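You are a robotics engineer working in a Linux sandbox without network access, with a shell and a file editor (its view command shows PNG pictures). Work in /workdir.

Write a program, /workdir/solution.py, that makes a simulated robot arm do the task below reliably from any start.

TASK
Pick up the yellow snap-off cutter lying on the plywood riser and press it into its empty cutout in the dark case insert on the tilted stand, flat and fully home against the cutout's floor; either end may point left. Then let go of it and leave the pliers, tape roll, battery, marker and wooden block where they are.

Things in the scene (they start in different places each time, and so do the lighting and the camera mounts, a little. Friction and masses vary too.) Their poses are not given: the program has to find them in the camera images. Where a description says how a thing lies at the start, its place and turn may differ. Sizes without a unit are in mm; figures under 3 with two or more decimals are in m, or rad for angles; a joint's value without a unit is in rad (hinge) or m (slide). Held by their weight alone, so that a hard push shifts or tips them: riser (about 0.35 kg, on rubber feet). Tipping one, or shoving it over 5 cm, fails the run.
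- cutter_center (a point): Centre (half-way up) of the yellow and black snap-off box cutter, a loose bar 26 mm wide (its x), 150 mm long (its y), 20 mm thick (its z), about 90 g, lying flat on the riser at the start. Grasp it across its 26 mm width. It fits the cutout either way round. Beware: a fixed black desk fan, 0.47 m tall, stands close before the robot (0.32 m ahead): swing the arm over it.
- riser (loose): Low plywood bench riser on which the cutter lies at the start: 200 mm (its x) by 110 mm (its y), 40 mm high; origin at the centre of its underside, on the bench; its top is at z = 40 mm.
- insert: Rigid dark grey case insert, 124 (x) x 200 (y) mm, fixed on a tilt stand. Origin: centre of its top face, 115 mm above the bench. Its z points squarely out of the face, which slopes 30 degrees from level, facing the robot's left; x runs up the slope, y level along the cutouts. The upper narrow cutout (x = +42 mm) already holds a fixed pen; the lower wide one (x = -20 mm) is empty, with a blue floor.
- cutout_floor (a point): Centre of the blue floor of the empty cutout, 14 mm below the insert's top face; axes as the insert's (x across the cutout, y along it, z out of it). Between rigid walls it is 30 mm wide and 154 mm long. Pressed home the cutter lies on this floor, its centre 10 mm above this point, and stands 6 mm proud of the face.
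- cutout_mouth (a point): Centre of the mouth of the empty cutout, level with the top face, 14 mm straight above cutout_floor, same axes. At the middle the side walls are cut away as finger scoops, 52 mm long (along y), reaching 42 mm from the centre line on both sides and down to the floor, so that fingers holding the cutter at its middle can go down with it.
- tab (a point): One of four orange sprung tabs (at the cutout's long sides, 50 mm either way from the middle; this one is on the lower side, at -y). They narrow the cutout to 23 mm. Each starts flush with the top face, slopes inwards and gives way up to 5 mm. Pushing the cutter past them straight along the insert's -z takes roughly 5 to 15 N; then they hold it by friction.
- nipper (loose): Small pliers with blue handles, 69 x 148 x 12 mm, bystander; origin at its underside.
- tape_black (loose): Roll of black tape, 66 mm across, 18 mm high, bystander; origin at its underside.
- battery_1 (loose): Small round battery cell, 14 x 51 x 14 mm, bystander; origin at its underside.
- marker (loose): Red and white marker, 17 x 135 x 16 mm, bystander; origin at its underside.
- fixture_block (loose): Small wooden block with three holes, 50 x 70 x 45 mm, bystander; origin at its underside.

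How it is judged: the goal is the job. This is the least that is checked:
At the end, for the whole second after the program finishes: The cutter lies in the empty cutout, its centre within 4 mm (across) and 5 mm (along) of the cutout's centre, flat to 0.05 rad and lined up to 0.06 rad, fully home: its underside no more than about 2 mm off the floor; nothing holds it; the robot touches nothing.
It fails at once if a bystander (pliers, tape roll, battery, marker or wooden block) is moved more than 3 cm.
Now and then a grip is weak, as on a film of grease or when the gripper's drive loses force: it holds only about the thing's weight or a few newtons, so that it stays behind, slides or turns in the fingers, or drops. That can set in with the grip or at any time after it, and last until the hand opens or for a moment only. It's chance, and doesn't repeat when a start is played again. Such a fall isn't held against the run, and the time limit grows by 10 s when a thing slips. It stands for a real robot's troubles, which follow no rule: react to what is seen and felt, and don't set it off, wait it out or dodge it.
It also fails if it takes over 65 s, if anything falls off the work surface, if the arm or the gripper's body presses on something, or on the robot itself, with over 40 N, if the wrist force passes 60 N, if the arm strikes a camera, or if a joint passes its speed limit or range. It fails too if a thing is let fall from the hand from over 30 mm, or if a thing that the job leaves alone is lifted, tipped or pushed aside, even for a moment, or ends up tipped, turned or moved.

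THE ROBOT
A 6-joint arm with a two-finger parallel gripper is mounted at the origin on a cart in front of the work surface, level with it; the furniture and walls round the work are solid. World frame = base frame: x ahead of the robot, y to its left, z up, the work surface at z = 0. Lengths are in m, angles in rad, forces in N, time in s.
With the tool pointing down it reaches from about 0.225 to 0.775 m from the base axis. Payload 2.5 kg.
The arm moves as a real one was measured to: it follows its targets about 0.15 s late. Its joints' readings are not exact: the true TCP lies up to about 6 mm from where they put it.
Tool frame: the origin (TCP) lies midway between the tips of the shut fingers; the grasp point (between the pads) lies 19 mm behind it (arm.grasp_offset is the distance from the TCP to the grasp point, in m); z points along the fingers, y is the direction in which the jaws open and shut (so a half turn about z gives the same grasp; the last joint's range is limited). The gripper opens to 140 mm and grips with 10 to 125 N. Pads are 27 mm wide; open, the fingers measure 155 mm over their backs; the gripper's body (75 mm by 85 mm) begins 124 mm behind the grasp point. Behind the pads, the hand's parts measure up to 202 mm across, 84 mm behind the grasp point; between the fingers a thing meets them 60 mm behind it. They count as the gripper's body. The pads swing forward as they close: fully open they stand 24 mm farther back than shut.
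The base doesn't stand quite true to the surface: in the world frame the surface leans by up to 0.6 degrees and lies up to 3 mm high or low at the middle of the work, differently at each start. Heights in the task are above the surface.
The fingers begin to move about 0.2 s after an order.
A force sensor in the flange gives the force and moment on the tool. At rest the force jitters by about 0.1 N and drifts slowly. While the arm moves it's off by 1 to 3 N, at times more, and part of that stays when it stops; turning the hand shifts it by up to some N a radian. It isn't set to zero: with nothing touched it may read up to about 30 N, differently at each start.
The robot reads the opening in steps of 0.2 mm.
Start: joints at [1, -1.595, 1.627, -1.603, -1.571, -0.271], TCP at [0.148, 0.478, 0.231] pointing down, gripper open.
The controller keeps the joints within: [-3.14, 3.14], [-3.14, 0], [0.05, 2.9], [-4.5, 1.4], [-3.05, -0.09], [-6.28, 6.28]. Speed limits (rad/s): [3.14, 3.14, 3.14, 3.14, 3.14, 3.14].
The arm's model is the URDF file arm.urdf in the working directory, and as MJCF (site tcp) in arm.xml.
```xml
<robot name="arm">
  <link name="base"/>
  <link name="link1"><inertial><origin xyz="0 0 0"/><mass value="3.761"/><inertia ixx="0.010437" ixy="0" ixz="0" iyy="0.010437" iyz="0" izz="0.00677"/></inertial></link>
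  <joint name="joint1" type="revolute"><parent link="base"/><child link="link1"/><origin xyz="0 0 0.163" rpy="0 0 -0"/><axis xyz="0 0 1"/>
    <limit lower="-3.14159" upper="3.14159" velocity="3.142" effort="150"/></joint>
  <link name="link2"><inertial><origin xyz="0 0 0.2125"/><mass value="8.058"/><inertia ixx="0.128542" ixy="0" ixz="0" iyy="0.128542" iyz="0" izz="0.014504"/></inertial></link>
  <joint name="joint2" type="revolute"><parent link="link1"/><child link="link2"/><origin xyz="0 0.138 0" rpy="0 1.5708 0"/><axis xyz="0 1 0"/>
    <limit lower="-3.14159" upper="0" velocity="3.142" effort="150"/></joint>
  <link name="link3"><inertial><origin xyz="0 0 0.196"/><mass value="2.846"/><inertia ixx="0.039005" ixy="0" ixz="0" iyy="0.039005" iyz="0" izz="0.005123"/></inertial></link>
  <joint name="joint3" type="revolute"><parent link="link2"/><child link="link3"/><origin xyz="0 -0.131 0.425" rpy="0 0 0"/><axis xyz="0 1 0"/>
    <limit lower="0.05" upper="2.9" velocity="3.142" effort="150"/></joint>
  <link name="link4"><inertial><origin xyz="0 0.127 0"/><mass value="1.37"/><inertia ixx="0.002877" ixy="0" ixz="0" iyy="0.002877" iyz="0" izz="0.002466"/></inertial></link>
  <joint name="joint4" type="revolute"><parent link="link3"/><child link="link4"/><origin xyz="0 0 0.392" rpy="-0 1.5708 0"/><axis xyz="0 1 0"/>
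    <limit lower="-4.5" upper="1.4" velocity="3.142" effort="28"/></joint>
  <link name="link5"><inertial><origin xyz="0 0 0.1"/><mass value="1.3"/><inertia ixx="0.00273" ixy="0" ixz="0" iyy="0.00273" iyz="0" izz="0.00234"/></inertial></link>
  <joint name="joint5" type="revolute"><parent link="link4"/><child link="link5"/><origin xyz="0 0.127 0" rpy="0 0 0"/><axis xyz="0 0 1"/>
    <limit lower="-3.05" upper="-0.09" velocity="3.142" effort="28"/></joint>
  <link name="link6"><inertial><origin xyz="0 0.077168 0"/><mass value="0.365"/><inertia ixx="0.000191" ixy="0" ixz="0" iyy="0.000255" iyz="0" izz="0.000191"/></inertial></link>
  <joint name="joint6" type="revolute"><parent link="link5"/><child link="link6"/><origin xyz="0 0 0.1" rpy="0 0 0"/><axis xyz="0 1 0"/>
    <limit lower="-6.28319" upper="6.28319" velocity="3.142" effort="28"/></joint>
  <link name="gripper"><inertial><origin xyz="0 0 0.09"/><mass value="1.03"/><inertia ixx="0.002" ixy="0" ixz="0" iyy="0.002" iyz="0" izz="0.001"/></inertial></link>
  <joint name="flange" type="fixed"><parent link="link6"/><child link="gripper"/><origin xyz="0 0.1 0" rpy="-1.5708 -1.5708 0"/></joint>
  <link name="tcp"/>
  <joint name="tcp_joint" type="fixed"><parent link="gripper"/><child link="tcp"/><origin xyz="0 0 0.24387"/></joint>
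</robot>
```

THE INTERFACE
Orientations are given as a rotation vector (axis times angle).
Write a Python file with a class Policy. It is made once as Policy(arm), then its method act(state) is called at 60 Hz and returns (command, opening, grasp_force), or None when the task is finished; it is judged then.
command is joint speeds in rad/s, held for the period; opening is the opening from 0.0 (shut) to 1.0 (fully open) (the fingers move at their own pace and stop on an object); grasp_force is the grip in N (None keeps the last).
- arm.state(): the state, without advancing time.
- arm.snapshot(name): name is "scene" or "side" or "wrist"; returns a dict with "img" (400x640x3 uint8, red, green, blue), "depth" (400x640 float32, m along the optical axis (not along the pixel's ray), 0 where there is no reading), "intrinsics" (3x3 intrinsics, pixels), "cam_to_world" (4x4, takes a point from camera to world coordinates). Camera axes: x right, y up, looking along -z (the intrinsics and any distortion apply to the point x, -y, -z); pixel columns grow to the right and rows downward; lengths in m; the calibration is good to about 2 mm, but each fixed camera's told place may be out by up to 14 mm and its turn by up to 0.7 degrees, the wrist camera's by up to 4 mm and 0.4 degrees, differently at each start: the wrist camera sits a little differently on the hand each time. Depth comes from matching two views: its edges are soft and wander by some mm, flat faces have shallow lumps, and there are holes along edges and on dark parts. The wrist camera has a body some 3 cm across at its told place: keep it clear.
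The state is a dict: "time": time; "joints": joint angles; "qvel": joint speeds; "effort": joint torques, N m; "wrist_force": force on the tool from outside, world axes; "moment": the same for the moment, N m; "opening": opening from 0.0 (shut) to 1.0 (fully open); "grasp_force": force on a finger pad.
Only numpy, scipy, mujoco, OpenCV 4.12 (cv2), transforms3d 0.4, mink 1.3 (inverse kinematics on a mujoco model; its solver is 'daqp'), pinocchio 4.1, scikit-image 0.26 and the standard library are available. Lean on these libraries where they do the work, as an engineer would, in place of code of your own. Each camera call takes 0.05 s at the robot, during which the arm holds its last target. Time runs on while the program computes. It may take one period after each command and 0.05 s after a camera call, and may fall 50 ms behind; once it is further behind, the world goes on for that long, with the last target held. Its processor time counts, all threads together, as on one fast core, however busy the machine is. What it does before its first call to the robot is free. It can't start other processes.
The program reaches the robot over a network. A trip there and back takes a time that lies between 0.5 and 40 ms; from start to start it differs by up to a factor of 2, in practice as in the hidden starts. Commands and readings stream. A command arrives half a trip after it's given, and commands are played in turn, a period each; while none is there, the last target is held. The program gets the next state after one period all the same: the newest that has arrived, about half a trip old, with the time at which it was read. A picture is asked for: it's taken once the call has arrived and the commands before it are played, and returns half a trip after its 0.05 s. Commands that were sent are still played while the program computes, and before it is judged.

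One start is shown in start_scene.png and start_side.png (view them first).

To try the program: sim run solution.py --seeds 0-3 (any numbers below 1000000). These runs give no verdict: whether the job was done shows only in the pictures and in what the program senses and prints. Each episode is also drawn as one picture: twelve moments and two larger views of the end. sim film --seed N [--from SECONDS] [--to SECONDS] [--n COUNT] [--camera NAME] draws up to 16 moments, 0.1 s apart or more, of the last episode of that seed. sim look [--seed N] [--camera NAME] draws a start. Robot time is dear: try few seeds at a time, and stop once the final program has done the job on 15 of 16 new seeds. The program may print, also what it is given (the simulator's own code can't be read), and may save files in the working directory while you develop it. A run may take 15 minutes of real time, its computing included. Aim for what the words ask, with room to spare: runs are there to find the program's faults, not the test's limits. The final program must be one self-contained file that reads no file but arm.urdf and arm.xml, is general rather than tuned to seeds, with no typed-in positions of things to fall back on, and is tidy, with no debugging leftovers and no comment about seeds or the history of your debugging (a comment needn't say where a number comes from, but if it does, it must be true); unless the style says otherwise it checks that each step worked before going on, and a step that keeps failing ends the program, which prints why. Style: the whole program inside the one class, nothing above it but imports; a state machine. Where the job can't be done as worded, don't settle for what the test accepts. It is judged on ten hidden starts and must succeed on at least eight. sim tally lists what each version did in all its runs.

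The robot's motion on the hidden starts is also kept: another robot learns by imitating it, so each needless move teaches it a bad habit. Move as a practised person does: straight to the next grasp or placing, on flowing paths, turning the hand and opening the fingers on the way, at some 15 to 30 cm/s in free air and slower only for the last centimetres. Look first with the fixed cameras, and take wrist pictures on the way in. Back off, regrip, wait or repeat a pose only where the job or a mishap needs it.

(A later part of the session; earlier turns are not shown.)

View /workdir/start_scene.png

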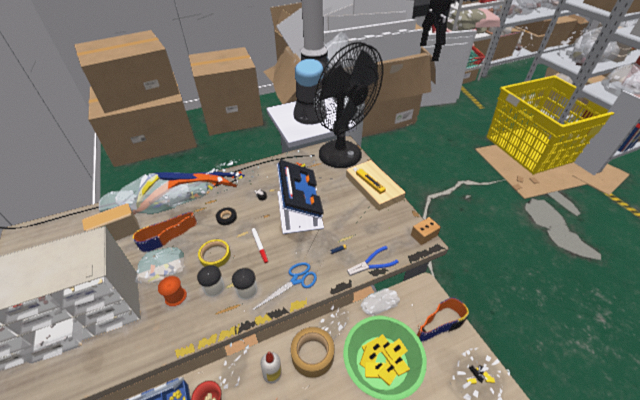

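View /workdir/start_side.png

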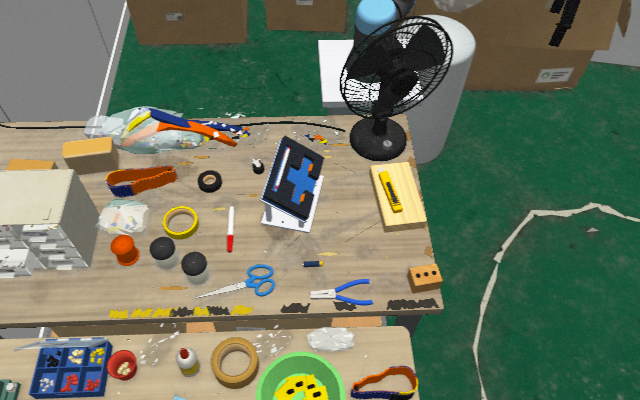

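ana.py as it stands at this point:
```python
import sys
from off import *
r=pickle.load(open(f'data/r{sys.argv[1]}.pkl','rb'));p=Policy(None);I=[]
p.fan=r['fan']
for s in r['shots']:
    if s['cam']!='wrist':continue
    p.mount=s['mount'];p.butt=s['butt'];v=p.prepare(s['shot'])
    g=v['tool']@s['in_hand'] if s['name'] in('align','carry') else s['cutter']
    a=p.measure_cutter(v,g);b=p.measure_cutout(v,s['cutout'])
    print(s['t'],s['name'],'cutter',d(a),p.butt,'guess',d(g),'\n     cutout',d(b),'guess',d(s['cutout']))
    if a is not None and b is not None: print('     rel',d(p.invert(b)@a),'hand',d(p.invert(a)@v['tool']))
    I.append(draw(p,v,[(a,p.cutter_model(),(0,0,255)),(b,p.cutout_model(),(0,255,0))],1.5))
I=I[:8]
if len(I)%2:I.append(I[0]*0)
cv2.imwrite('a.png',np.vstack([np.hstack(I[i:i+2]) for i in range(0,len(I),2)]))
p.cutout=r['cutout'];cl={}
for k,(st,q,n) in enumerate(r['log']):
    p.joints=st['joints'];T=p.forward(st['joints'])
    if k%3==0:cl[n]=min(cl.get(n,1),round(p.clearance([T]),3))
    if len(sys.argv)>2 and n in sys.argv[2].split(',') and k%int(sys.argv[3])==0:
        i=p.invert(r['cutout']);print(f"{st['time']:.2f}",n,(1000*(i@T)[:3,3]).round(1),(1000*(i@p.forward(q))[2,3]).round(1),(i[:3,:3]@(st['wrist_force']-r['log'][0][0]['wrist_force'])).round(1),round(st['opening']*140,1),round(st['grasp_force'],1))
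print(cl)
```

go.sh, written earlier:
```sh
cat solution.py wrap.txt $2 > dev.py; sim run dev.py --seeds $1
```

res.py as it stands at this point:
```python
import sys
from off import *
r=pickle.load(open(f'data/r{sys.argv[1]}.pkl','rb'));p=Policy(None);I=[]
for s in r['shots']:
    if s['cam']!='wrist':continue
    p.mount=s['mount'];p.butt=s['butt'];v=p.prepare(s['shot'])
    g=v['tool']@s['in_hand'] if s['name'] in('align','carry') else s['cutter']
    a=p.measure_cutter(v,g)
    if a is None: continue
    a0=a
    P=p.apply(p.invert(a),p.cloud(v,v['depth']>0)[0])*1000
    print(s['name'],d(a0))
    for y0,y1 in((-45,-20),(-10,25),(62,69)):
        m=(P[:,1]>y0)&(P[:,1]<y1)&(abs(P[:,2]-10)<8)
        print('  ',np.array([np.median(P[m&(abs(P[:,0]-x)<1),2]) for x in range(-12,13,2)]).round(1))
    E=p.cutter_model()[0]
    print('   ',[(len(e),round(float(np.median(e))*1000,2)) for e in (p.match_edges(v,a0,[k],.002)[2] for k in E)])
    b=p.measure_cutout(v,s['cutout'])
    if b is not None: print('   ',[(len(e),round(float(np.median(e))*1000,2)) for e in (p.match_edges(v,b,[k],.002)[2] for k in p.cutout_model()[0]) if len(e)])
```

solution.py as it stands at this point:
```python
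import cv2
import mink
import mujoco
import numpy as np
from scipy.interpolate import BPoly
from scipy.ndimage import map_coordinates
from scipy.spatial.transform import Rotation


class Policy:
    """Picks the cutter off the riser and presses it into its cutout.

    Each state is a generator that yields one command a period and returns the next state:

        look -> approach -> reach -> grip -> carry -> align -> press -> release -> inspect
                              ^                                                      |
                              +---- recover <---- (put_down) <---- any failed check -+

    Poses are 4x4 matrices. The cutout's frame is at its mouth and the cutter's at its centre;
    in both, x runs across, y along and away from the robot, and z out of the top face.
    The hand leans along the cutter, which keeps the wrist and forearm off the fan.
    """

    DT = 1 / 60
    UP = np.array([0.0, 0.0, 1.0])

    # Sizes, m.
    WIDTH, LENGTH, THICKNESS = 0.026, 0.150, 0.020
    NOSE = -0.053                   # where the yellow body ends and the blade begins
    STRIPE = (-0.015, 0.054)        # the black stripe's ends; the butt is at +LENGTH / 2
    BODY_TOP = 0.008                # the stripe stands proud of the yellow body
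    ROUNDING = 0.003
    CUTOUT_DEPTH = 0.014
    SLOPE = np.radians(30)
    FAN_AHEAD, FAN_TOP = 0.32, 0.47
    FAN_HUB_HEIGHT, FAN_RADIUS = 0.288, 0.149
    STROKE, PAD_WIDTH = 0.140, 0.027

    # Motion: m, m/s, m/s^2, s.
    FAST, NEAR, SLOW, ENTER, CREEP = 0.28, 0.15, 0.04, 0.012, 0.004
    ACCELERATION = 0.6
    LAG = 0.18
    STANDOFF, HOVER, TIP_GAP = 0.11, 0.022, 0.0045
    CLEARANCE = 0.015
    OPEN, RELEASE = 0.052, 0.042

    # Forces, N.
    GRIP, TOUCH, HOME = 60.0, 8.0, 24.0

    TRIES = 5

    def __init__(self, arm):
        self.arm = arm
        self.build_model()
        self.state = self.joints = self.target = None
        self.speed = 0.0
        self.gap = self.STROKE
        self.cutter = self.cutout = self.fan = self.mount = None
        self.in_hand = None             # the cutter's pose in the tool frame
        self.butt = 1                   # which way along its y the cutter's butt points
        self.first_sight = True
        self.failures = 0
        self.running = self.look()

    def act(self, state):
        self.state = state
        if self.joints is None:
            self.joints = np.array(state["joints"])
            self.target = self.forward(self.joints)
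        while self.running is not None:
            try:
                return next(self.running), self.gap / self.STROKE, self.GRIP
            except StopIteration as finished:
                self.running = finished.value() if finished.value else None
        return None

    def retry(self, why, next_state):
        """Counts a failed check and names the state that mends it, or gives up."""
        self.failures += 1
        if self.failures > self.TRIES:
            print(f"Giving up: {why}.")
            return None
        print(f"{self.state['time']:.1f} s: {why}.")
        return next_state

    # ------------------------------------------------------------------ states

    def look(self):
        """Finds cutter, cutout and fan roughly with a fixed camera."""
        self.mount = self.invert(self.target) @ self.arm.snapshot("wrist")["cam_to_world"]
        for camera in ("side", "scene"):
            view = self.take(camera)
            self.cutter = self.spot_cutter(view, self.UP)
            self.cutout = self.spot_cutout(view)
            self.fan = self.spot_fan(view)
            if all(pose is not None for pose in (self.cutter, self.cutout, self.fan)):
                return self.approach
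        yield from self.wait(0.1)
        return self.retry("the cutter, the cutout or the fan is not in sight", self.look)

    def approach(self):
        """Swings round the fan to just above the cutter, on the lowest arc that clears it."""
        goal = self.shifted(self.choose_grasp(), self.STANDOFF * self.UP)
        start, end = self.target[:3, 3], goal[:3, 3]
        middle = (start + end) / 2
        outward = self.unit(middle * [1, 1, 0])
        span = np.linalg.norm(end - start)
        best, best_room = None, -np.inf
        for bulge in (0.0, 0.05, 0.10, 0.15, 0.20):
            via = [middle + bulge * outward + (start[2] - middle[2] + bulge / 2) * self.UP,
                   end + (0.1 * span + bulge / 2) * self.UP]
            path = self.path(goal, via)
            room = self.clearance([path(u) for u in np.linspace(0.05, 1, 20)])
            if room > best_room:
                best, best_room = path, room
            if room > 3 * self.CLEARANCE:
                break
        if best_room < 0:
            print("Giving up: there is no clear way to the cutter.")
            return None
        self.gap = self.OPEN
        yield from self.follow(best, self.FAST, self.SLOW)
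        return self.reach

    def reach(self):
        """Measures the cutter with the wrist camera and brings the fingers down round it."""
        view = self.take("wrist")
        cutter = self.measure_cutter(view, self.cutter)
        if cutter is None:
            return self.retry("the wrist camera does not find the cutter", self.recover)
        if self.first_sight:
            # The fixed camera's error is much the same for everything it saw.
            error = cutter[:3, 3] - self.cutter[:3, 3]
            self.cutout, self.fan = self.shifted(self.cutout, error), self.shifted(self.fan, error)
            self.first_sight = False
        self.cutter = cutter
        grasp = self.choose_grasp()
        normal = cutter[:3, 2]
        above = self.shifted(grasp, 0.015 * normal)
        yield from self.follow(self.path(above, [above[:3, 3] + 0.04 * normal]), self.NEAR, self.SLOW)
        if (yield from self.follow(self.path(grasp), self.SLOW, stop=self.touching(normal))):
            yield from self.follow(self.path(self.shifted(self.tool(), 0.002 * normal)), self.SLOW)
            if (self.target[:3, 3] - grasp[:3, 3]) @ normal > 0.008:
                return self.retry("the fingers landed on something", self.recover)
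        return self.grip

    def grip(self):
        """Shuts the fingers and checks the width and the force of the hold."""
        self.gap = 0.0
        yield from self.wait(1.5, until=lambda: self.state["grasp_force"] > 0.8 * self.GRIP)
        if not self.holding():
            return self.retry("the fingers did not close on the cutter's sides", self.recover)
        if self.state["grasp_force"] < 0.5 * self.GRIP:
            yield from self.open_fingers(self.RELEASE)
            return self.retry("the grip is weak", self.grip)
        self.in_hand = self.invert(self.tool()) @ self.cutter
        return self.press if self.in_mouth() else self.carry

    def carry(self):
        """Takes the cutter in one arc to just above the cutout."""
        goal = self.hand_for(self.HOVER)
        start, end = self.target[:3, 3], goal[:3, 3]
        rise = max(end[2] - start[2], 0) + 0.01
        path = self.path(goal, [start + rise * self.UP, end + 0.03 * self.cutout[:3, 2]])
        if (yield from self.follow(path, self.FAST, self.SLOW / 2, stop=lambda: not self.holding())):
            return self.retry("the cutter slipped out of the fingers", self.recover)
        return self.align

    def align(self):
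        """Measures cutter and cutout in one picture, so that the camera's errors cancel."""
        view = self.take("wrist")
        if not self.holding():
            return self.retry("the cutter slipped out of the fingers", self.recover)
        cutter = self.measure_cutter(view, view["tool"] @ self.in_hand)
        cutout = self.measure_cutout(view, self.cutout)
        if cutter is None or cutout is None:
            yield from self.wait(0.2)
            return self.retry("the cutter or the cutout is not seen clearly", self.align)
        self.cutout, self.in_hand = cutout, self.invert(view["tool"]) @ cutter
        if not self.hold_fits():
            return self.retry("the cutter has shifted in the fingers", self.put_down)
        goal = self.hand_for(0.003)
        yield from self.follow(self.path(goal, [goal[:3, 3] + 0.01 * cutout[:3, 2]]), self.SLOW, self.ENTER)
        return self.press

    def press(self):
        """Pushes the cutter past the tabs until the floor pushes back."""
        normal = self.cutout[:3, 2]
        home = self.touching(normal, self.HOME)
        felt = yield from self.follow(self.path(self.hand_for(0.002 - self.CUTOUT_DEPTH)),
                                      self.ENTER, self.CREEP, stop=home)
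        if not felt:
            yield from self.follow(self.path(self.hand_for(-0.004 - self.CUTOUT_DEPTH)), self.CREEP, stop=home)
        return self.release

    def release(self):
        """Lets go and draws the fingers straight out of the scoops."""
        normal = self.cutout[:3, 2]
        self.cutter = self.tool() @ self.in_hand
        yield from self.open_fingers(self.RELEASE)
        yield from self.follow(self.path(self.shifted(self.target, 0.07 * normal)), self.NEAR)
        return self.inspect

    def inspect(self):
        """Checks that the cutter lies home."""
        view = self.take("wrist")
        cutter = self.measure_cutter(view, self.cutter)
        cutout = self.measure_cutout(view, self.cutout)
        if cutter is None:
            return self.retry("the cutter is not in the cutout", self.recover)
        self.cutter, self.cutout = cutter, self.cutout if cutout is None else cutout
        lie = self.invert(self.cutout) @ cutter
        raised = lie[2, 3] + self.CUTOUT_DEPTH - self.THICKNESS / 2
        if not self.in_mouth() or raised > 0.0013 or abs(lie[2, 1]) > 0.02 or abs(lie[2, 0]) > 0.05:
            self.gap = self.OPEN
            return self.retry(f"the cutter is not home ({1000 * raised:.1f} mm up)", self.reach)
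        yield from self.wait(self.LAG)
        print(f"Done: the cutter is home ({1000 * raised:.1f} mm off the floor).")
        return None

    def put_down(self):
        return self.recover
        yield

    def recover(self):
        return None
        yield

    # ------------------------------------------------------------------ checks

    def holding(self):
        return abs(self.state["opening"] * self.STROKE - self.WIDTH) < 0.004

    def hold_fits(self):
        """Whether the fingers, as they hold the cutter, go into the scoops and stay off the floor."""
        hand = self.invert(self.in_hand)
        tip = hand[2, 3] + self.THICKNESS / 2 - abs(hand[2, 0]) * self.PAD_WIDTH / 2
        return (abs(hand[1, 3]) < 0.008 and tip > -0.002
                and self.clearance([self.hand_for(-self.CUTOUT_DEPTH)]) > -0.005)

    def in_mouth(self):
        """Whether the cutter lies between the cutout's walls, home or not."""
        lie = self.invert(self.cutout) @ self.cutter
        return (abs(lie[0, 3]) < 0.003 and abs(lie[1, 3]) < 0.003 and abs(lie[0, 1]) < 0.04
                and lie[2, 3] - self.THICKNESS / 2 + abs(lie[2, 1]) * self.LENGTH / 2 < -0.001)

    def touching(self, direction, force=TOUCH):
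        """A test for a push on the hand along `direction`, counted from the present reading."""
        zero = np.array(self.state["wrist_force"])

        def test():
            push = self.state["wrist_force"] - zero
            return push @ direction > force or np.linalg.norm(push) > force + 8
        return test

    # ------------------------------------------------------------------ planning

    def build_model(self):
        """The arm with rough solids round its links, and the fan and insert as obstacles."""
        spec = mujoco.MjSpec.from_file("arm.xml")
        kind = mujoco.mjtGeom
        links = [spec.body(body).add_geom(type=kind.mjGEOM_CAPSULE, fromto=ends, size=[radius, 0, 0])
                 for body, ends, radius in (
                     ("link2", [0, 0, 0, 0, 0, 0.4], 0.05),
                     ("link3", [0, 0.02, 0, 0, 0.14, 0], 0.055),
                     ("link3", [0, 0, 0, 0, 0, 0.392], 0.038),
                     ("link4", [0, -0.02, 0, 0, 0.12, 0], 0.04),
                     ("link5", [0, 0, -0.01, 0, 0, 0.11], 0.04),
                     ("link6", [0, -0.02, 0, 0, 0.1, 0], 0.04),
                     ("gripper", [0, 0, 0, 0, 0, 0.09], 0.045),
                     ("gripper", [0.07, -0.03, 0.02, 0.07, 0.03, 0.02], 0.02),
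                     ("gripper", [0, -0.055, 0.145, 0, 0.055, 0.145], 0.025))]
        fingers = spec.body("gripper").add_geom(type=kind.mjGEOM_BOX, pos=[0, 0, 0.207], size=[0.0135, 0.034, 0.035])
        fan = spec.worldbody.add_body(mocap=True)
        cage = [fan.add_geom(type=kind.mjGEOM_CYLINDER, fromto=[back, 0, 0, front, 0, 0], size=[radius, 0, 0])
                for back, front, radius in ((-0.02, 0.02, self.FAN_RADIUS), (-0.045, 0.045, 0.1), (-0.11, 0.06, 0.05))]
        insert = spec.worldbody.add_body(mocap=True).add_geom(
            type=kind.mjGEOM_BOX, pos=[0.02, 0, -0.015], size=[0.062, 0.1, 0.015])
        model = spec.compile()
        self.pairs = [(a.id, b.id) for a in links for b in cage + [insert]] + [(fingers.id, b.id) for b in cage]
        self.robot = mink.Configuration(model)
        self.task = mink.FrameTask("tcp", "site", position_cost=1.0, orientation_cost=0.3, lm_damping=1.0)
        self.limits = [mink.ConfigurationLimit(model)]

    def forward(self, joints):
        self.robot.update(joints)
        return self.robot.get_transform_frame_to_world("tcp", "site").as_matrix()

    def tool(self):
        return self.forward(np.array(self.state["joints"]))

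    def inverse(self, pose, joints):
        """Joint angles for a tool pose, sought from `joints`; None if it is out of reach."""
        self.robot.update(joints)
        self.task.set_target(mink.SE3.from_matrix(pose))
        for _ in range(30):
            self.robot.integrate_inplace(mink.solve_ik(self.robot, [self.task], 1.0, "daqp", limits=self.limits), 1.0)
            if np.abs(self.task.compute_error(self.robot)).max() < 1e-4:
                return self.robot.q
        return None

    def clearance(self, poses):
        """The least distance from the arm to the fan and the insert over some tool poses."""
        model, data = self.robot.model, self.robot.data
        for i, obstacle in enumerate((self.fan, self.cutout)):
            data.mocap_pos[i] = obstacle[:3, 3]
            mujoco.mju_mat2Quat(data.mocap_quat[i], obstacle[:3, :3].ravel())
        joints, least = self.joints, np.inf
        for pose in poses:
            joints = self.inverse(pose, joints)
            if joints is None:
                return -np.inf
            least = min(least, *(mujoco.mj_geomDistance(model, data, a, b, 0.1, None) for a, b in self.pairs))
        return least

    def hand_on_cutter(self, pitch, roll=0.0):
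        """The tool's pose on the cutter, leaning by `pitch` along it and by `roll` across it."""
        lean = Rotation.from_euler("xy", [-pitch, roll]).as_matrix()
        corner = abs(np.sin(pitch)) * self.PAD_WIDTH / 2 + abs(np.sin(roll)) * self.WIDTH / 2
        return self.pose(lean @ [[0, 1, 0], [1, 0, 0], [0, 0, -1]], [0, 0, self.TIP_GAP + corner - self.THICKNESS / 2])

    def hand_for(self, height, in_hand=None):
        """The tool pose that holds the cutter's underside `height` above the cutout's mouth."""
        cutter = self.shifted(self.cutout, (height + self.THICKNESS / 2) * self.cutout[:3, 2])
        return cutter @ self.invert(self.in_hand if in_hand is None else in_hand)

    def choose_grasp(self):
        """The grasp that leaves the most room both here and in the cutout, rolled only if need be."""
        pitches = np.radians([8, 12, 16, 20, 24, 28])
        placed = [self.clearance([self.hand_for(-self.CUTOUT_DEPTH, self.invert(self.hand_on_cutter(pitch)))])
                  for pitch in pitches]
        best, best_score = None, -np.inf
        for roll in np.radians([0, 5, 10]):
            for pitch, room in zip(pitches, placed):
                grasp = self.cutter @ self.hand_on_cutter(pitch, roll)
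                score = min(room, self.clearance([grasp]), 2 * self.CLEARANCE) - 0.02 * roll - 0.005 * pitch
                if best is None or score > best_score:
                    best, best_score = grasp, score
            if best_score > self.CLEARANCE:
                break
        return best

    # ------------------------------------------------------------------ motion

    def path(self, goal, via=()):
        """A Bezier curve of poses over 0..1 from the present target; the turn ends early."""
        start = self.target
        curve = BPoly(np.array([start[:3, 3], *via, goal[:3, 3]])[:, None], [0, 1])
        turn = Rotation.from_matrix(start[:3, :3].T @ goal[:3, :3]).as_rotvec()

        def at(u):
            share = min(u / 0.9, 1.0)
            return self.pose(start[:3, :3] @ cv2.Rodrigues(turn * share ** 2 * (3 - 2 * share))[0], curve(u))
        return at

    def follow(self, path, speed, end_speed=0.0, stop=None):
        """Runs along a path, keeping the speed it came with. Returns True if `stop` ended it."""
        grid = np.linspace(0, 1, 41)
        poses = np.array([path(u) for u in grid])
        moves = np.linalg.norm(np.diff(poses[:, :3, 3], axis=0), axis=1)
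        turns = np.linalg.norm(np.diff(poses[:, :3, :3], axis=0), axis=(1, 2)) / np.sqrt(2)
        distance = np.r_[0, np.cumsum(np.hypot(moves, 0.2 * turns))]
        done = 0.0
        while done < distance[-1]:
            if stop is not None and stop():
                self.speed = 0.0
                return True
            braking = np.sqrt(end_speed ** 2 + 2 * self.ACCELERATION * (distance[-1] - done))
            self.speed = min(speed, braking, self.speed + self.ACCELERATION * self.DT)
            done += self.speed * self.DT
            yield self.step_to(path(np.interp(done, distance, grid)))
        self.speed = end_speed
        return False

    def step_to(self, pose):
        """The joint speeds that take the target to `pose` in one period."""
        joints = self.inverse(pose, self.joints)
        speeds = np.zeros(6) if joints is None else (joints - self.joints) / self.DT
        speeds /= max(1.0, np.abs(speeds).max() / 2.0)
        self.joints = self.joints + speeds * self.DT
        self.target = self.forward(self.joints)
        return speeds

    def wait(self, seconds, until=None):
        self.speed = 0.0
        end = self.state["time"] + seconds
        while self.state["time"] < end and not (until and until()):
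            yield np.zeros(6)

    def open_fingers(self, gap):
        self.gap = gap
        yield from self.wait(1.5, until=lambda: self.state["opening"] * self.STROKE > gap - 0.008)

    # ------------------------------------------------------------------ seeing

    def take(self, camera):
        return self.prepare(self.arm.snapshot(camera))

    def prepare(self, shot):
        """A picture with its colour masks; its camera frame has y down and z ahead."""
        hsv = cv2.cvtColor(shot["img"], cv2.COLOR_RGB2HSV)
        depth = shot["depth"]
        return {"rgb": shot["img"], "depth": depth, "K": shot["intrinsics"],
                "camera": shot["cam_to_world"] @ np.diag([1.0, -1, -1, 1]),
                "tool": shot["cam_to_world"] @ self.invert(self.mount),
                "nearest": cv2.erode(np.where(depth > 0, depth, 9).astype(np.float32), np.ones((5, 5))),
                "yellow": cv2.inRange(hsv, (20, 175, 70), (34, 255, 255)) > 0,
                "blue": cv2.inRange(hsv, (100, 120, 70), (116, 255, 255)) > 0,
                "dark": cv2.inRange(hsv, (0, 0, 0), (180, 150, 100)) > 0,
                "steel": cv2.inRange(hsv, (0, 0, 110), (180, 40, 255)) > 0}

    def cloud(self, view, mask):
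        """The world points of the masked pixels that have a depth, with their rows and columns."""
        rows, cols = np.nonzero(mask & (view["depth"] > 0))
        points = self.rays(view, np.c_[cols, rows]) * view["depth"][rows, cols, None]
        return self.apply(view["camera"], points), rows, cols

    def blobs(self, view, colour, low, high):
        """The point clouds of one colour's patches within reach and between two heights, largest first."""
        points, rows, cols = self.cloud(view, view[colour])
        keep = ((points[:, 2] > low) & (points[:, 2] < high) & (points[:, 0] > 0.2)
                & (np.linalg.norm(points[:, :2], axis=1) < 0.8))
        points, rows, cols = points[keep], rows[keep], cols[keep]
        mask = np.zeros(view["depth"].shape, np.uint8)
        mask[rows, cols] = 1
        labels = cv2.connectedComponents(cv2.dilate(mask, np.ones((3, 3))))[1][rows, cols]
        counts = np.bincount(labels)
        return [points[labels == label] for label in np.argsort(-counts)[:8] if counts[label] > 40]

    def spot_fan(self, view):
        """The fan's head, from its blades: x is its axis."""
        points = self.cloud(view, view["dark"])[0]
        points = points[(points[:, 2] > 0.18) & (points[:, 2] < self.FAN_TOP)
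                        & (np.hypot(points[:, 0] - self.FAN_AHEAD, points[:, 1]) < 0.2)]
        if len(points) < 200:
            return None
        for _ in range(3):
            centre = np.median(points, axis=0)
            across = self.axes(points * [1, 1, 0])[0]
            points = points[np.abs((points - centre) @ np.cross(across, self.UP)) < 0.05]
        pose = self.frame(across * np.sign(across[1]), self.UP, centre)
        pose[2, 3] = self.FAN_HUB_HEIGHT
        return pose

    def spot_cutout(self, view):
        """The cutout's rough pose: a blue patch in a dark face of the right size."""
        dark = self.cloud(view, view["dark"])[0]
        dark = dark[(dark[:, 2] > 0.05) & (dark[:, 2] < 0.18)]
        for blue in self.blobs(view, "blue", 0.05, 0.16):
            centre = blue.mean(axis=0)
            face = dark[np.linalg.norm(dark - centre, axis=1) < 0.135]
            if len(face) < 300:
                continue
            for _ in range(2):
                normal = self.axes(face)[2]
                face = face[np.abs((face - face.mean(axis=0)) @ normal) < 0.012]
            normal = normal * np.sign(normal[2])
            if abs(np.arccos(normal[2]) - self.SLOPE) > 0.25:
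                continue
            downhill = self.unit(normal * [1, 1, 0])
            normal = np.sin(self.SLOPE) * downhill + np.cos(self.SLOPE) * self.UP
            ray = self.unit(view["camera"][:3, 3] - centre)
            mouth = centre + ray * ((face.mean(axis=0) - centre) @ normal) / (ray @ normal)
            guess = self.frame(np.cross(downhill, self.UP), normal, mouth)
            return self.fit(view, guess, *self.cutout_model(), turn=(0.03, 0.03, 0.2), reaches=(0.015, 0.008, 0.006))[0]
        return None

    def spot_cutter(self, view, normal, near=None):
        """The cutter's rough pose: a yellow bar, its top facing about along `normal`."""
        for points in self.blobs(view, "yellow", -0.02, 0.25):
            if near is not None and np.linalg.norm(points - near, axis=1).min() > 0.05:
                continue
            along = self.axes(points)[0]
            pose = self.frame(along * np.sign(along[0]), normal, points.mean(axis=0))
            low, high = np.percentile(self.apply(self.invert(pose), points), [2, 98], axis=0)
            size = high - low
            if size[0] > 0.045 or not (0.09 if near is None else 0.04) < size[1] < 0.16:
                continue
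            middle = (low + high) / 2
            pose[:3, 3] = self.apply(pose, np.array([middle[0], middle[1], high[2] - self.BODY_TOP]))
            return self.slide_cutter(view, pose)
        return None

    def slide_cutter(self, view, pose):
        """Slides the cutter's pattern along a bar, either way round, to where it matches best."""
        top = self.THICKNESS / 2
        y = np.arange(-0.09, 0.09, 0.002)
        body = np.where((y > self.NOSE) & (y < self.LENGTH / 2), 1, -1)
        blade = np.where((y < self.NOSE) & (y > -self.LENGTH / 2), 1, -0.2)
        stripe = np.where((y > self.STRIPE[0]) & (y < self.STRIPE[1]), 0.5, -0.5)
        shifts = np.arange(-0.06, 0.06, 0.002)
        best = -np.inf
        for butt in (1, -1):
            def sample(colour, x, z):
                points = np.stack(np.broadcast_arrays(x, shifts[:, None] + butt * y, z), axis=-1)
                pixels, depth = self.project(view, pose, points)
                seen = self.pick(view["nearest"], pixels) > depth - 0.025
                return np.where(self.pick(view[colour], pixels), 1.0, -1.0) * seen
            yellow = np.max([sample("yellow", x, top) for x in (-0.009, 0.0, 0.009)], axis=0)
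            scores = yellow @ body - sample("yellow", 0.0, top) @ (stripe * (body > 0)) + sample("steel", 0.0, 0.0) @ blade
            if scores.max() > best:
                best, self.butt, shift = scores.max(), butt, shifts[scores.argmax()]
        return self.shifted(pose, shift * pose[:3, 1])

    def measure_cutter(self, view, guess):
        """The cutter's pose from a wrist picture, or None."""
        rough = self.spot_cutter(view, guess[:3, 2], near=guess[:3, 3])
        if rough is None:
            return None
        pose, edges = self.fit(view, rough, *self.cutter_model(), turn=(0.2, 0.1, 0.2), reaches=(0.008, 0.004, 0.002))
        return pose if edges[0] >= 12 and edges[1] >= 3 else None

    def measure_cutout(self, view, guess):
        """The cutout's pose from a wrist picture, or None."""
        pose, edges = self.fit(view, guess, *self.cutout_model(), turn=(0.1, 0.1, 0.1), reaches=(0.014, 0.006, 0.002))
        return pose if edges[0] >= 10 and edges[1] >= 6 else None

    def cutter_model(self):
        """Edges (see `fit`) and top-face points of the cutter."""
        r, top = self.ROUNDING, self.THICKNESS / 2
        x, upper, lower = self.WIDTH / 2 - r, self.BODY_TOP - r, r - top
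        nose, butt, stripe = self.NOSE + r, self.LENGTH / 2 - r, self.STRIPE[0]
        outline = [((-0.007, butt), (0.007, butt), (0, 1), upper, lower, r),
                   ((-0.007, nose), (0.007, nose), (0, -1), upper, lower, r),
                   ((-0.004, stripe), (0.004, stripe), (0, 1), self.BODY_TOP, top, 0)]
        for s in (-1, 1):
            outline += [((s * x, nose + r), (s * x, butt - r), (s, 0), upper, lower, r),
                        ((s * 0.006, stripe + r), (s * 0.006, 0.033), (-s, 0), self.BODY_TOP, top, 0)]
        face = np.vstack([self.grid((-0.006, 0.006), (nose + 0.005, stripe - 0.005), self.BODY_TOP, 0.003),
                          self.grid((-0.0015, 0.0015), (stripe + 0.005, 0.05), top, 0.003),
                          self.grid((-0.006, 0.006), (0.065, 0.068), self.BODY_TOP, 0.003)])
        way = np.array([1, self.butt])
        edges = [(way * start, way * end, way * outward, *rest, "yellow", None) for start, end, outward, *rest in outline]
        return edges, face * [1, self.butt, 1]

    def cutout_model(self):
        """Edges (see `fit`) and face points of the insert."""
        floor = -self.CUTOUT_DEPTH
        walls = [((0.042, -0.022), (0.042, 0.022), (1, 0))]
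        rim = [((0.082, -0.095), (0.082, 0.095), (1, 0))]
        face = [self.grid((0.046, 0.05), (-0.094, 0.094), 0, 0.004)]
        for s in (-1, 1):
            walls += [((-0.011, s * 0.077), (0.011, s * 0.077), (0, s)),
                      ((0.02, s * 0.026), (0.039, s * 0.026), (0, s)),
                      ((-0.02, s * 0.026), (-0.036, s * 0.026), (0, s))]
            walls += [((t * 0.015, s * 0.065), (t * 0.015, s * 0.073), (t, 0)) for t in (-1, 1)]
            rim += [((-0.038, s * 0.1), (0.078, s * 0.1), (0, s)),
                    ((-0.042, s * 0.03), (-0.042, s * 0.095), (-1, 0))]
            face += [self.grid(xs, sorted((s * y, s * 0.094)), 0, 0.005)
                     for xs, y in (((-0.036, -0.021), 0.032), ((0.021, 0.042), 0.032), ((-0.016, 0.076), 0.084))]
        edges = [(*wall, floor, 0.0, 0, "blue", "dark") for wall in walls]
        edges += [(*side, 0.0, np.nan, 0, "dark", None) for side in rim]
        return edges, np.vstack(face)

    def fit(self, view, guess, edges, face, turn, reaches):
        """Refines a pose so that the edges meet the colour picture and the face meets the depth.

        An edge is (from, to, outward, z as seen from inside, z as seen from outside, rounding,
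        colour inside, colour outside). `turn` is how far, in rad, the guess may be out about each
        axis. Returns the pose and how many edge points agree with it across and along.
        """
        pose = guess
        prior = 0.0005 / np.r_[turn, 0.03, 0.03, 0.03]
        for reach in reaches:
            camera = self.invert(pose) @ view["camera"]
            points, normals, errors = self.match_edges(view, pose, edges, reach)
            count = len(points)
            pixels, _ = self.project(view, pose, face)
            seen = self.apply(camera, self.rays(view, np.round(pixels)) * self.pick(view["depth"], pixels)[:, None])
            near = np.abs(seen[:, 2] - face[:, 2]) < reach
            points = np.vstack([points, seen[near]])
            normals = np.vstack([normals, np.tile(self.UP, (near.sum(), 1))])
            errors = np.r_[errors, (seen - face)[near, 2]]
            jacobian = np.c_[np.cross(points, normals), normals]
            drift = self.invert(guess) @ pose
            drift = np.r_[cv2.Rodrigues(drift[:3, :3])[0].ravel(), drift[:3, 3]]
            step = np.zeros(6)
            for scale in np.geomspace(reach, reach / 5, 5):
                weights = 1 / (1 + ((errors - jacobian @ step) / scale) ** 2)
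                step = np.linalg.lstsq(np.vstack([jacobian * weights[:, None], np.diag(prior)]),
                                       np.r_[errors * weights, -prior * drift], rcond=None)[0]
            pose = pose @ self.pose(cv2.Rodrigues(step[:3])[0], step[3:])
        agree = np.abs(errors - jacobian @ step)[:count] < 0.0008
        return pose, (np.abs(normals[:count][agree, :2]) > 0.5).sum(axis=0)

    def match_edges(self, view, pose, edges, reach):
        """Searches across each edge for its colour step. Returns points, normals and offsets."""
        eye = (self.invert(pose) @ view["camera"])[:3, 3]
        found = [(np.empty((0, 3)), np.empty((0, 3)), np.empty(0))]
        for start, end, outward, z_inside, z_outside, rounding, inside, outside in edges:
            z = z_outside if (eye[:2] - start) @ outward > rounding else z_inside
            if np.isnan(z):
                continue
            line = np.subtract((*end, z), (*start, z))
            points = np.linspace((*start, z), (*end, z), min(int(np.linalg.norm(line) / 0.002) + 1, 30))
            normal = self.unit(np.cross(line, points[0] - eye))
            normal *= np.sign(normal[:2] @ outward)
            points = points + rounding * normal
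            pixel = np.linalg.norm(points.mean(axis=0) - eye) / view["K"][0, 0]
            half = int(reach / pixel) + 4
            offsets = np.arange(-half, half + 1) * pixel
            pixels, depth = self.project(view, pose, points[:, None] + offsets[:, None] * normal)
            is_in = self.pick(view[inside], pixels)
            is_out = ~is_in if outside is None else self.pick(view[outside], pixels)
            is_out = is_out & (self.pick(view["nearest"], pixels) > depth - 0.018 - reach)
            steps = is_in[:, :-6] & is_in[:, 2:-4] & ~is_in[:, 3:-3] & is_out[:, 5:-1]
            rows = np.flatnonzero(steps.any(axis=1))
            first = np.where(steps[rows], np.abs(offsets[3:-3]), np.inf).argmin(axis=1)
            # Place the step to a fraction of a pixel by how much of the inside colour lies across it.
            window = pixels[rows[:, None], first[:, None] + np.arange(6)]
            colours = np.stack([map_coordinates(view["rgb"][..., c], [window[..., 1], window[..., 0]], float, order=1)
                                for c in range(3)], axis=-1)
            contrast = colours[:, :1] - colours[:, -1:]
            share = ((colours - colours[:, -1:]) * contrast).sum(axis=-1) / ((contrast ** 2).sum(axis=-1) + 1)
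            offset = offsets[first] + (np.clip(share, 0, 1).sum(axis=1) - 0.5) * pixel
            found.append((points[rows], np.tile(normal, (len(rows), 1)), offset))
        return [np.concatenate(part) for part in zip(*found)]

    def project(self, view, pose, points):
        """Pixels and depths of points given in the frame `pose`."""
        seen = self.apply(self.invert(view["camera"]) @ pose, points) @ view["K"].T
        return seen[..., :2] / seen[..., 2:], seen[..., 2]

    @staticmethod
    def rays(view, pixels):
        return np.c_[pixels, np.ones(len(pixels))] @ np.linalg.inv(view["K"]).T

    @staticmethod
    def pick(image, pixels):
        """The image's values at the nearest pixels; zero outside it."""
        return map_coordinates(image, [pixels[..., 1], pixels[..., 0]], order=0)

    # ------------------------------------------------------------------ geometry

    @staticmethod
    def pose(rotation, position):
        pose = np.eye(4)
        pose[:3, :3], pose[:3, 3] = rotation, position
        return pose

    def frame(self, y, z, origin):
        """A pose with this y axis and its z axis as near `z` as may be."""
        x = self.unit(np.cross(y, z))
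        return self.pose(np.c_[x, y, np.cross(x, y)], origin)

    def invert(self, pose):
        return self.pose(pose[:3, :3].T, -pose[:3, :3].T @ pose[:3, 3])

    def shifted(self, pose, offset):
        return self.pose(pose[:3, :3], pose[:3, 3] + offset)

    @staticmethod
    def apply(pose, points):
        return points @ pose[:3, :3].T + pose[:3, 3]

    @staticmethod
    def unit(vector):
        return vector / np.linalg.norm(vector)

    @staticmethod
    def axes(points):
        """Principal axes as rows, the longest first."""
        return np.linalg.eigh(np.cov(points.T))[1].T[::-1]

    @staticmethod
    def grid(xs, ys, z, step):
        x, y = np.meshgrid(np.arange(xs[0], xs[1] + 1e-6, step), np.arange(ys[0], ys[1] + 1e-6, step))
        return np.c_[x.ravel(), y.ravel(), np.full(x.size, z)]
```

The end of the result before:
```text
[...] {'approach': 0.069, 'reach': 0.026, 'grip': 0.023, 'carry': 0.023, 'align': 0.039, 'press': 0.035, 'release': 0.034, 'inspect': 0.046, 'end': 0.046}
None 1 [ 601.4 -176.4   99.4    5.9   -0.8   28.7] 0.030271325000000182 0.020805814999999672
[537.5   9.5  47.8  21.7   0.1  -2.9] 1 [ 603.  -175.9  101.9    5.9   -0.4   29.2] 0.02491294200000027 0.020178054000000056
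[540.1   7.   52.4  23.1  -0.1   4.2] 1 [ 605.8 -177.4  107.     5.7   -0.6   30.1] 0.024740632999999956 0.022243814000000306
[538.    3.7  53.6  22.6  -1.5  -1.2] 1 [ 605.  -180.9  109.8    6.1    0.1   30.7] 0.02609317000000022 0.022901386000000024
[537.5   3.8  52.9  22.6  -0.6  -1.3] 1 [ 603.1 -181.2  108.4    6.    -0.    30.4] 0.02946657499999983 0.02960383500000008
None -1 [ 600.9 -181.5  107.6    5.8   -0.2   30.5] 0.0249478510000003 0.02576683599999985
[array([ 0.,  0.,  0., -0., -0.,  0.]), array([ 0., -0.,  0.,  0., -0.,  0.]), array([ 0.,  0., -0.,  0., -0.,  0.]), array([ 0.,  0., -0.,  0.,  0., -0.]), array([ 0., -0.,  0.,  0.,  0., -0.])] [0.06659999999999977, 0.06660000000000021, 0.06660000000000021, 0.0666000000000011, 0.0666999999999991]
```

```bash
cd /workdir; python - <<'E'
s=open('solution.py').read()
def rep(a,b):
    global s
    assert s.count(a)==1,(s.count(a),a)
    s=s.replace(a,b)
def between(a,b,new):
    global s
    i=s.index(a);j=s.index(b,i);s=s[:i]+new+s[j:]
between("        look -> approach","    Poses are",'''        look -> approach -> reach -> grip -> carry -> align -> press -> check -> release -> inspect

    A failed check leads to `regrip`, `lift`, `put_down` or `search`, which rejoin that line;
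    too many failed checks end the program.

''')
rep("NOSE = -0.053  ","NOSE = -0.0538 ")
rep("    STRIPE = (-0.015, 0.054)        #","    STRIPE = (-0.0143, 0.054)       #")
rep("ROUNDING = 0.003","ROUNDING = 0.004")
rep("0.28, 0.15, 0.04, 0.012, 0.004\n    ACCELERATION = 0.6","0.28, 0.15, 0.04, 0.016, 0.006\n    ACCELERATION, BRAKING = 0.6, 2.0")
rep("GRIP, TOUCH, HOME = 60.0, 8.0, 24.0","GRIP, LOOSE_GRIP = 60.0, 10.0\n    TOUCH, BUMP, HOME = 8.0, 12.0, 24.0")
rep("TRIES = 5","TRIES = 6")
rep("        self.gap = self.STROKE\n","        self.gap, self.squeeze = self.STROKE, self.GRIP\n")
rep("self.gap / self.STROKE, self.GRIP","self.gap / self.STROKE, self.squeeze")
rep("        self.butt = 1 ","        self.picked = None              # the tool's pose at the last grip\n        self.butt = 1 ")
between("    def reach(self)","    # ------------------------------------------------------------------ checks",'''    def reach(self):
        """Measures the cutter with the wrist camera and brings the fingers down round it."""
        cutter = self.measure_cutter(self.take("wrist"), self.cutter)
        if cutter is None:
            return self.retry("the wrist camera does not find the cutter", self.search)
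        if self.first_sight:
            # The fixed camera's error is much the same for everything it saw.
            error = cutter[:3, 3] - self.cutter[:3, 3]
            self.cutout, self.fan = self.shifted(self.cutout, error), self.shifted(self.fan, error)
            self.first_sight = False
        self.cutter, self.gap = cutter, self.OPEN
        grasp = self.choose_grasp()
        normal = cutter[:3, 2]
        above = self.shifted(grasp, 0.022 * normal)
        if (yield from self.follow(self.path(above, [above[:3, 3] + 0.03 * normal]), self.NEAR, self.SLOW,
                                   stop=self.touching(normal, self.BUMP))):
            return self.retry("the hand bumped into something", self.search)
        if (yield from self.follow(self.path(grasp), self.SLOW, stop=self.touching(normal, self.TOUCH))):
            yield from self.follow(self.path(self.shifted(self.tool(), 0.002 * normal)), self.SLOW)
            if (self.target[:3, 3] - grasp[:3, 3]) @ normal > 0.008:
                return self.retry("the fingers landed on something", self.search)
        return self.grip

    def grip(self):
        """Shuts the fingers and checks the width and the force of the hold."""
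        self.gap, self.squeeze = 0.0, self.GRIP
        yield from self.wait(1.0, until=lambda: self.state["grasp_force"] > 0.9 * self.GRIP)
        if not self.holding():
            return self.retry("the fingers did not close on the cutter's sides", self.search)
        if self.state["grasp_force"] < 0.5 * self.GRIP:
            yield from self.open_fingers()
            return self.retry("the grip is weak", self.grip)
        self.in_hand = self.squared(self.invert(self.tool()) @ self.cutter)
        if self.in_mouth():
            return self.press
        self.picked = self.target
        return self.carry

    def carry(self):
        """Takes the cutter in one arc to just above the cutout."""
        goal = self.hand_for(self.HOVER)
        bumped = self.touching(self.cutout[:3, 2], self.BUMP)
        yield from self.follow(self.arc(goal, self.cutout[:3, 2]), self.FAST, self.SLOW / 2,
                               stop=lambda: not self.holding() or bumped())
        if not self.holding():
            return self.retry("the cutter slipped out of the fingers", self.search)
        if bumped():
            return self.retry("the cutter bumped into something", self.put_down)
        return self.align

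    def align(self):
        """Measures cutter and cutout in one picture, so that the camera's errors cancel, and enters."""
        view = self.take("wrist")
        cutter = self.measure_cutter(view, view["tool"] @ self.in_hand)
        cutout = self.measure_cutout(view, self.cutout)
        if cutout is None:
            yield from self.wait(self.LAG)
            return self.retry("the cutout is not seen clearly", self.align)
        self.cutout = cutout
        if cutter is not None:
            self.in_hand = self.squared(self.invert(view["tool"]) @ cutter)
        if cutter is None or not self.hold_fits():
            return self.retry("the cutter has shifted in the fingers", self.put_down)
        normal = cutout[:3, 2]
        mouth = self.hand_for(0.003)
        blocked = self.touching(normal, self.TOUCH)
        if ((yield from self.follow(self.path(mouth, [mouth[:3, 3] + 0.01 * normal]), self.SLOW, self.ENTER, blocked))
                or (yield from self.follow(self.path(self.hand_for(-0.004)), self.ENTER, self.ENTER, blocked))):
            return self.retry("the cutter caught on the rim", self.lift)
        return self.press

    def press(self):
        """Pushes the cutter past the tabs until the floor pushes back."""
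        home = self.touching(self.cutout[:3, 2], self.HOME)
        nearly, beyond = (self.hand_for(height - self.CUTOUT_DEPTH) for height in (0.0005, -0.006))
        if not (yield from self.follow(self.path(nearly), self.ENTER, self.CREEP, home)):
            yield from self.follow(self.path(beyond), self.CREEP, stop=home)
        return self.check

    def check(self):
        """Looks whether the cutter went home with the fingers, before they let go."""
        yield from self.wait(0.1)
        view = self.take("wrist")
        cutter = self.measure_cutter(view, view["tool"] @ self.in_hand)
        if cutter is None:
            return self.retry("the cutter is not in the cutout", self.put_down)
        self.see_in_cutout(view, cutter)
        if self.is_home():
            return self.release
        if self.in_mouth(both_ends=False):
            return self.retry(f"the cutter stands {1000 * self.height():.1f} mm off the floor", self.regrip)
        return self.retry("the cutter is not in the cutout", self.put_down)

    def release(self):
        """Lets go and draws the fingers straight out of the scoops."""
        yield from self.open_fingers()
        yield from self.follow(self.path(self.shifted(self.target, 0.07 * self.cutout[:3, 2])), self.NEAR)
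        return self.inspect

    def inspect(self):
        """Checks that the cutter has stayed home."""
        yield from self.wait(self.LAG)
        view = self.take("wrist")
        cutter = self.measure_cutter(view, self.cutter)
        if cutter is None:
            return self.retry("the cutter is not in the cutout", self.search)
        self.see_in_cutout(view, cutter)
        if not self.is_home():
            return self.retry("the cutter did not stay home", self.reach)
        print("Done: the cutter is home.")
        return None

    def regrip(self):
        """Takes a fresh hold on a cutter that rests in the mouth of the cutout."""
        yield from self.open_fingers()
        yield from self.follow(self.path(self.choose_grasp()), self.SLOW)
        return self.grip

    def lift(self):
        """Backs the cutter off the rim for another look."""
        yield from self.follow(self.path(self.hand_for(self.HOVER)), self.NEAR)
        yield from self.wait(self.LAG)
        return self.align

    def put_down(self):
        """Sets the cutter down where it was picked up, held loosely at the end so that it settles flat."""
        if self.holding():
            above = self.shifted(self.picked, 0.05 * self.UP)
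            yield from self.follow(self.arc(above, self.UP), self.NEAR, self.SLOW, lambda: not self.holding())
        if self.holding():
            self.squeeze = self.LOOSE_GRIP
            yield from self.follow(self.path(self.picked), self.SLOW, stop=self.touching(self.UP, self.TOUCH))
        return self.search

    def search(self):
        """Opens the hand, raises it, finds the cutter wherever it lies and moves over it."""
        yield from self.open_fingers()
        rise = self.cutter[2, 3] + self.STANDOFF - self.target[2, 3]
        yield from self.follow(self.path(self.shifted(self.target, max(rise, 0.03) * self.UP)), self.NEAR)
        yield from self.wait(self.LAG)
        for camera in ("wrist", "side", "scene"):
            cutter = self.spot_cutter(self.take(camera), self.UP)
            if cutter is not None:
                break
        else:
            return self.retry("the cutter is not in sight", self.search)
        self.cutter = cutter
        lie = self.invert(self.cutout) @ cutter
        if abs(lie[0, 3]) < 0.06 and abs(lie[1, 3]) < 0.1 and lie[2, 3] > -0.02:
            self.cutter = self.frame(cutter[:3, 1], self.cutout[:3, 2], cutter[:3, 3])
        self.gap = self.OPEN
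        goal = self.shifted(self.choose_grasp(), self.STANDOFF * self.UP)
        yield from self.follow(self.path(goal), self.FAST, self.SLOW)
        return self.reach

''')
between("    def holding(self)","    def hold_fits",'''    def holding(self):
        """Whether the fingers stand the cutter's width apart, less what a hard grip bends them."""
        return -0.0065 < self.state["opening"] * self.STROKE - self.WIDTH < 0.004

    def squared(self, in_hand):
        """The cutter's pose in the tool frame, with its sides flat against the pads."""
        across = np.array([0.0, 1.0, 0.0])
        return self.frame(in_hand[:3, 1], np.cross(across, in_hand[:3, 1]), in_hand[:3, 3])

''')
between("    def in_mouth","    def touching",'''    def see_in_cutout(self, view, cutter):
        """Keeps the cutter's pose, with the cutout's from the same picture if it can be seen."""
        cutout = self.measure_cutout(view, self.cutout)
        self.cutter, self.cutout = cutter, self.cutout if cutout is None else cutout

    def lie(self):
        return self.invert(self.cutout) @ self.cutter

    def height(self):
        """How far the middle of the cutter's underside is off the cutout's floor."""
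        return self.lie()[2, 3] - self.THICKNESS / 2 + self.CUTOUT_DEPTH

    def in_mouth(self, both_ends=True):
        """Whether the cutter lies between the cutout's walls, home or not."""
        lie = self.lie()
        tilt = abs(lie[2, 1]) * self.LENGTH / 2
        end = self.height() + (tilt if both_ends else -tilt)
        return abs(lie[0, 3]) < 0.004 and abs(lie[1, 3]) < 0.005 and abs(lie[0, 1]) < 0.05 and end < self.CUTOUT_DEPTH - 0.001

    def is_home(self):
        lie = self.lie()
        return self.in_mouth() and self.height() < 0.0012 and abs(lie[2, 1]) < 0.02 and abs(lie[2, 0]) < 0.045

''')
rep("def touching(self, direction, force=TOUCH)","def touching(self, direction, force)")
rep('''        pitches = np.radians([8, 12''','''        cutter = self.cutter
        if self.in_mouth(both_ends=False):
            cutter = self.frame(cutter[:3, 1], self.cutout[:3, 2], cutter[:3, 3])
        pitches = np.radians([8, 12''')
rep("grasp = self.cutter @ self.hand_on","grasp = cutter @ self.hand_on")
rep("    def follow(self",'''    def arc(self, goal, normal):
        """A path that leaves upwards and comes down to `goal` along `normal`."""
        start, end = self.target[:3, 3], goal[:3, 3]
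        rise = max(end[2] - start[2], 0) + 0.1 * np.linalg.norm(end - start)
        return self.path(goal, [start + rise * self.UP, end + 0.15 * np.linalg.norm(end - start) * normal])

    def follow(self''')
between("        done = 0.0\n","    def step_to",'''        done, stopping = 0.0, False
        while done < distance[-1]:
            stopping = stopping or (stop is not None and stop())
            if stopping:
                self.speed -= self.BRAKING * self.DT
                if self.speed <= 0:
                    break
            else:
                arriving = np.sqrt(end_speed ** 2 + 2 * self.ACCELERATION * (distance[-1] - done))
                self.speed = min(speed, arriving, self.speed + self.ACCELERATION * self.DT)
            done += self.speed * self.DT
            yield self.step_to(path(np.interp(done, distance, grid)))
        self.speed = 0.0 if stopping else end_speed
        return stopping

''')
between("    def open_fingers","    # ------------------------------------------------------------------ seeing",'''    def open_fingers(self):
        """Opens a little, and takes any push off the arm so that it does not spring forward."""
        self.gap = self.RELEASE
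        yield from self.follow(self.path(self.tool()), self.SLOW)
        yield from self.wait(1.0, until=lambda: self.state["opening"] * self.STROKE > self.RELEASE - 0.008)

''')
rep("np.ones((5, 5))),","np.ones((7, 7))),")
rep('''            pixels, _ = self.project(view, pose, face)''','''            pixels, depth = self.project(view, pose, face)''')
rep('''near = np.abs(seen[:, 2] - face[:, 2]) < reach
''','''near = ((np.abs(seen[:, 2] - face[:, 2]) < 2 * reach)
                    & (self.pick(view["nearest"], pixels) > depth - 0.005 - 2 * reach))
''')
rep("(0.065, 0.068), self.BODY_TOP, 0.003)","(0.064, 0.068), self.BODY_TOP, 0.002)")
rep("reaches=(0.008, 0.004, 0.002))","reaches=(0.008, 0.004, 0.0025))")
open('solution.py','w').write(s)
E
sed -i "s/in('align','carry')/in('align','check')/" ana.py res.py
python -W ignore res.py 40731; python ana.py 40731; sh go.sh 1-3
```

```text
reach [609.4 -27.6  57.2  -8.3   0.1  -1. ]
   [5.1 7.5 7.7 7.9 7.8 7.9 8.1 8.  7.9 7.9 7.8 7.2 4.5]
   [4.4 7.1 8.1 8.9 9.6 9.7 9.9 9.6 9.3 8.  7.6 6.9 4.8]
   [5.9 7.7 8.1 8.5 8.1 8.8 8.7 8.1 8.4 8.2 8.  7.2 4.8]
    [(8, 0.14), (8, 0.25), (5, 0.04), (30, -0.02), (22, 0.09), (30, 0.01), (22, 0.13)]
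align [ 601.7 -244.5  140.   -15.8   -1.9   30.8]
   [ 4.2  7.3  8.   8.1  8.1  8.1  8.3  8.4 14.4  nan  nan  nan  nan]
   [10.5  7.8  8.1  9.   9.8  9.9  9.9  9.7  9.7  9.1  8.4  7.8  7. ]
   [4.6 7.3 8.4 8.3 8.3 8.2 8.2 8.5 8.5 8.4 8.2 7.7 6.2]
    [(8, -0.05), (1, 0.43), (5, 0.08), (22, -0.32), (22, 0.07), (16, -0.19), (22, 0.2)]
    [(22, 0.02), (10, 0.34), (12, -0.06), (10, 0.22), (4, 0.0), (3, 0.26), (4, -0.23), (28, -0.12), (6, -0.18), (1, -0.72), (30, -0.16)]
inspect [ 598.8 -266.9  108.8  -15.4    0.2   32.6]
   [5.8 7.8 8.2 8.2 7.9 7.9 7.7 7.9 8.  8.4 8.2 8.  5.5]
   [ 5.3  7.5  8.   9.1  9.9 10.  10.1 10.1 10.   9.2  8.4  7.9  5.7]
   [5.7 7.8 8.4 8.1 8.2 8.3 8.3 8.2 8.3 8.2 8.4 7.6 5.2]
    [(8, -0.49), (8, -0.13), (5, 0.82), (30, -0.35), (22, 0.06), (30, -0.06), (22, 0.21)]
    [(22, -0.07), (3, 0.53), (1, 0.47), (4, 0.6), (2, -0.15), (1, -1.22), (10, 0.04), (8, -0.09), (4, -0.34), (24, -0.29), (12, -0.14), (6, -0.74), (30, -0.16)]
3.2 reach cutter [609.4 -27.6  57.2  -8.3   0.1  -1. ] 1 guess [604.2 -18.   56.3  -8.8  -1.1   0. ] 
     cutout None guess [ 591.8 -258.3  106.3  -15.7   -0.9   29.8]
6.2167 align cutter [ 601.7 -244.5  140.   -15.8   -1.9   30.8] 1 guess [ 602.7 -243.4  138.4  -15.6   -0.9   29.5] 
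     cutout [ 598.5 -266.5  112.   -15.7    0.3   29.6] guess [ 596.9 -267.7  106.   -15.7   -0.9   29.8]
     rel [-5.3 -2.8 35.3 91.  -2.   1.2] hand [ -2.    0.9  -3.2  -0.3  -1.3 -11. ]
10.1167 inspect cutter [ 598.8 -266.9  108.8  -15.4    0.2   32.6] 1 guess [ 598.2 -268.7  108.2  -15.6    0.5   29.6] 
     cutout [ 598.7 -266.3  112.   -15.7    0.3   29.6] guess [ 598.5 -266.6  112.   -15.6    0.4   29.6]
     rel [-1.   0.3 -3.  90.3  0.   3. ] hand [  2.3   1.   55.1  -0.4   0.5 -11.9]
{'approach': 0.069, 'reach': 0.026, 'grip': 0.023, 'carry': 0.023, 'align': 0.039, 'press': 0.035, 'release': 0.034, 'inspect': 0.046, 'end': 0.046}
seed 1: ran (37.28 s)
  peaks (forces smoothed over 0.04 s; joint_speed as a share of its limit): {'wrist_N': 23.73, 'joint_speed': 0.21}
  printed:
    tag 08872
      0.00 approach;  2.87 reach;  4.20 grip;  4.53 carry;4.7 s: the cutter bumped into something.
      4.68 put_down;  6.47 search;  8.05 reach;  9.40 grip;  9.73 carry;9.9 s: the cutter bumped into something.
      9.88 put_down;  11.67 search;  13.25 reach;  14.60 grip;  14.93 carry;15.1 s: the cutter bumped into something.
      15.08 put_down;  16.87 search;  18.44 reach;  19.79 grip;  20.12 carry;20.3 s: the cutter bumped into something.
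      20.27 put_down;  22.06 search;  23.64 reach;  24.99 grip;  25.32 carry;25.5 s: the cutter bumped into something.
      25.48 put_down;  27.26 search;  28.93 reach;  30.29 grip;  30.62 carry;30.8 s: the cutter bumped into something.
      30.77 put_down;  32.56 search;  34.14 reach;  35.49 grip;  35.83 carry;Giving up: the cutter bumped into something.
      35.98 end;
    fan [0.353 0.009 0.287]
seed 2: ran (7.37 s)
  peaks (forces smoothed over 0.04 s; joint_speed as a share of its limit): {'wrist_N': 8.96, 'joint_speed': 0.21}
  printed:
    tag 03103
      0.00 approach;  3.00 reach;  4.28 grip;  4.62 carry;  4.78 align;5.0 s: the cutout is not seen clearly.
    5.2 s: the cutout is not seen clearly.
    5.3 s: the cutout is not seen clearly.
    5.5 s: the cutout is not seen clearly.
    5.7 s: the cutout is not seen clearly.
    5.9 s: the cutout is not seen clearly.
    Giving up: the cutout is not seen clearly.
      6.08 end;
    fan [0.345 0.002 0.3  ]
seed 3: ran (10.77 s)
  peaks (forces smoothed over 0.04 s; joint_speed as a share of its limit): {'wrist_N': 32.65, 'joint_speed': 0.24}
  printed:
    tag 35279
      0.00 approach;  3.12 reach;  4.47 grip;  4.80 carry;  6.15 align;  7.10 press;  8.13 check;  8.23 release;  9.23 inspect;Done: the cutter is home.
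      9.42 end;
    fan [0.347 0.002 0.29 ]
seed 1 drawn, picture: /workdir/pics/film_13_1.png
seed 2 drawn, picture: /workdir/pics/film_13_2.png
seed 3 drawn, picture: /workdir/pics/film_13_3.png
3 run
```

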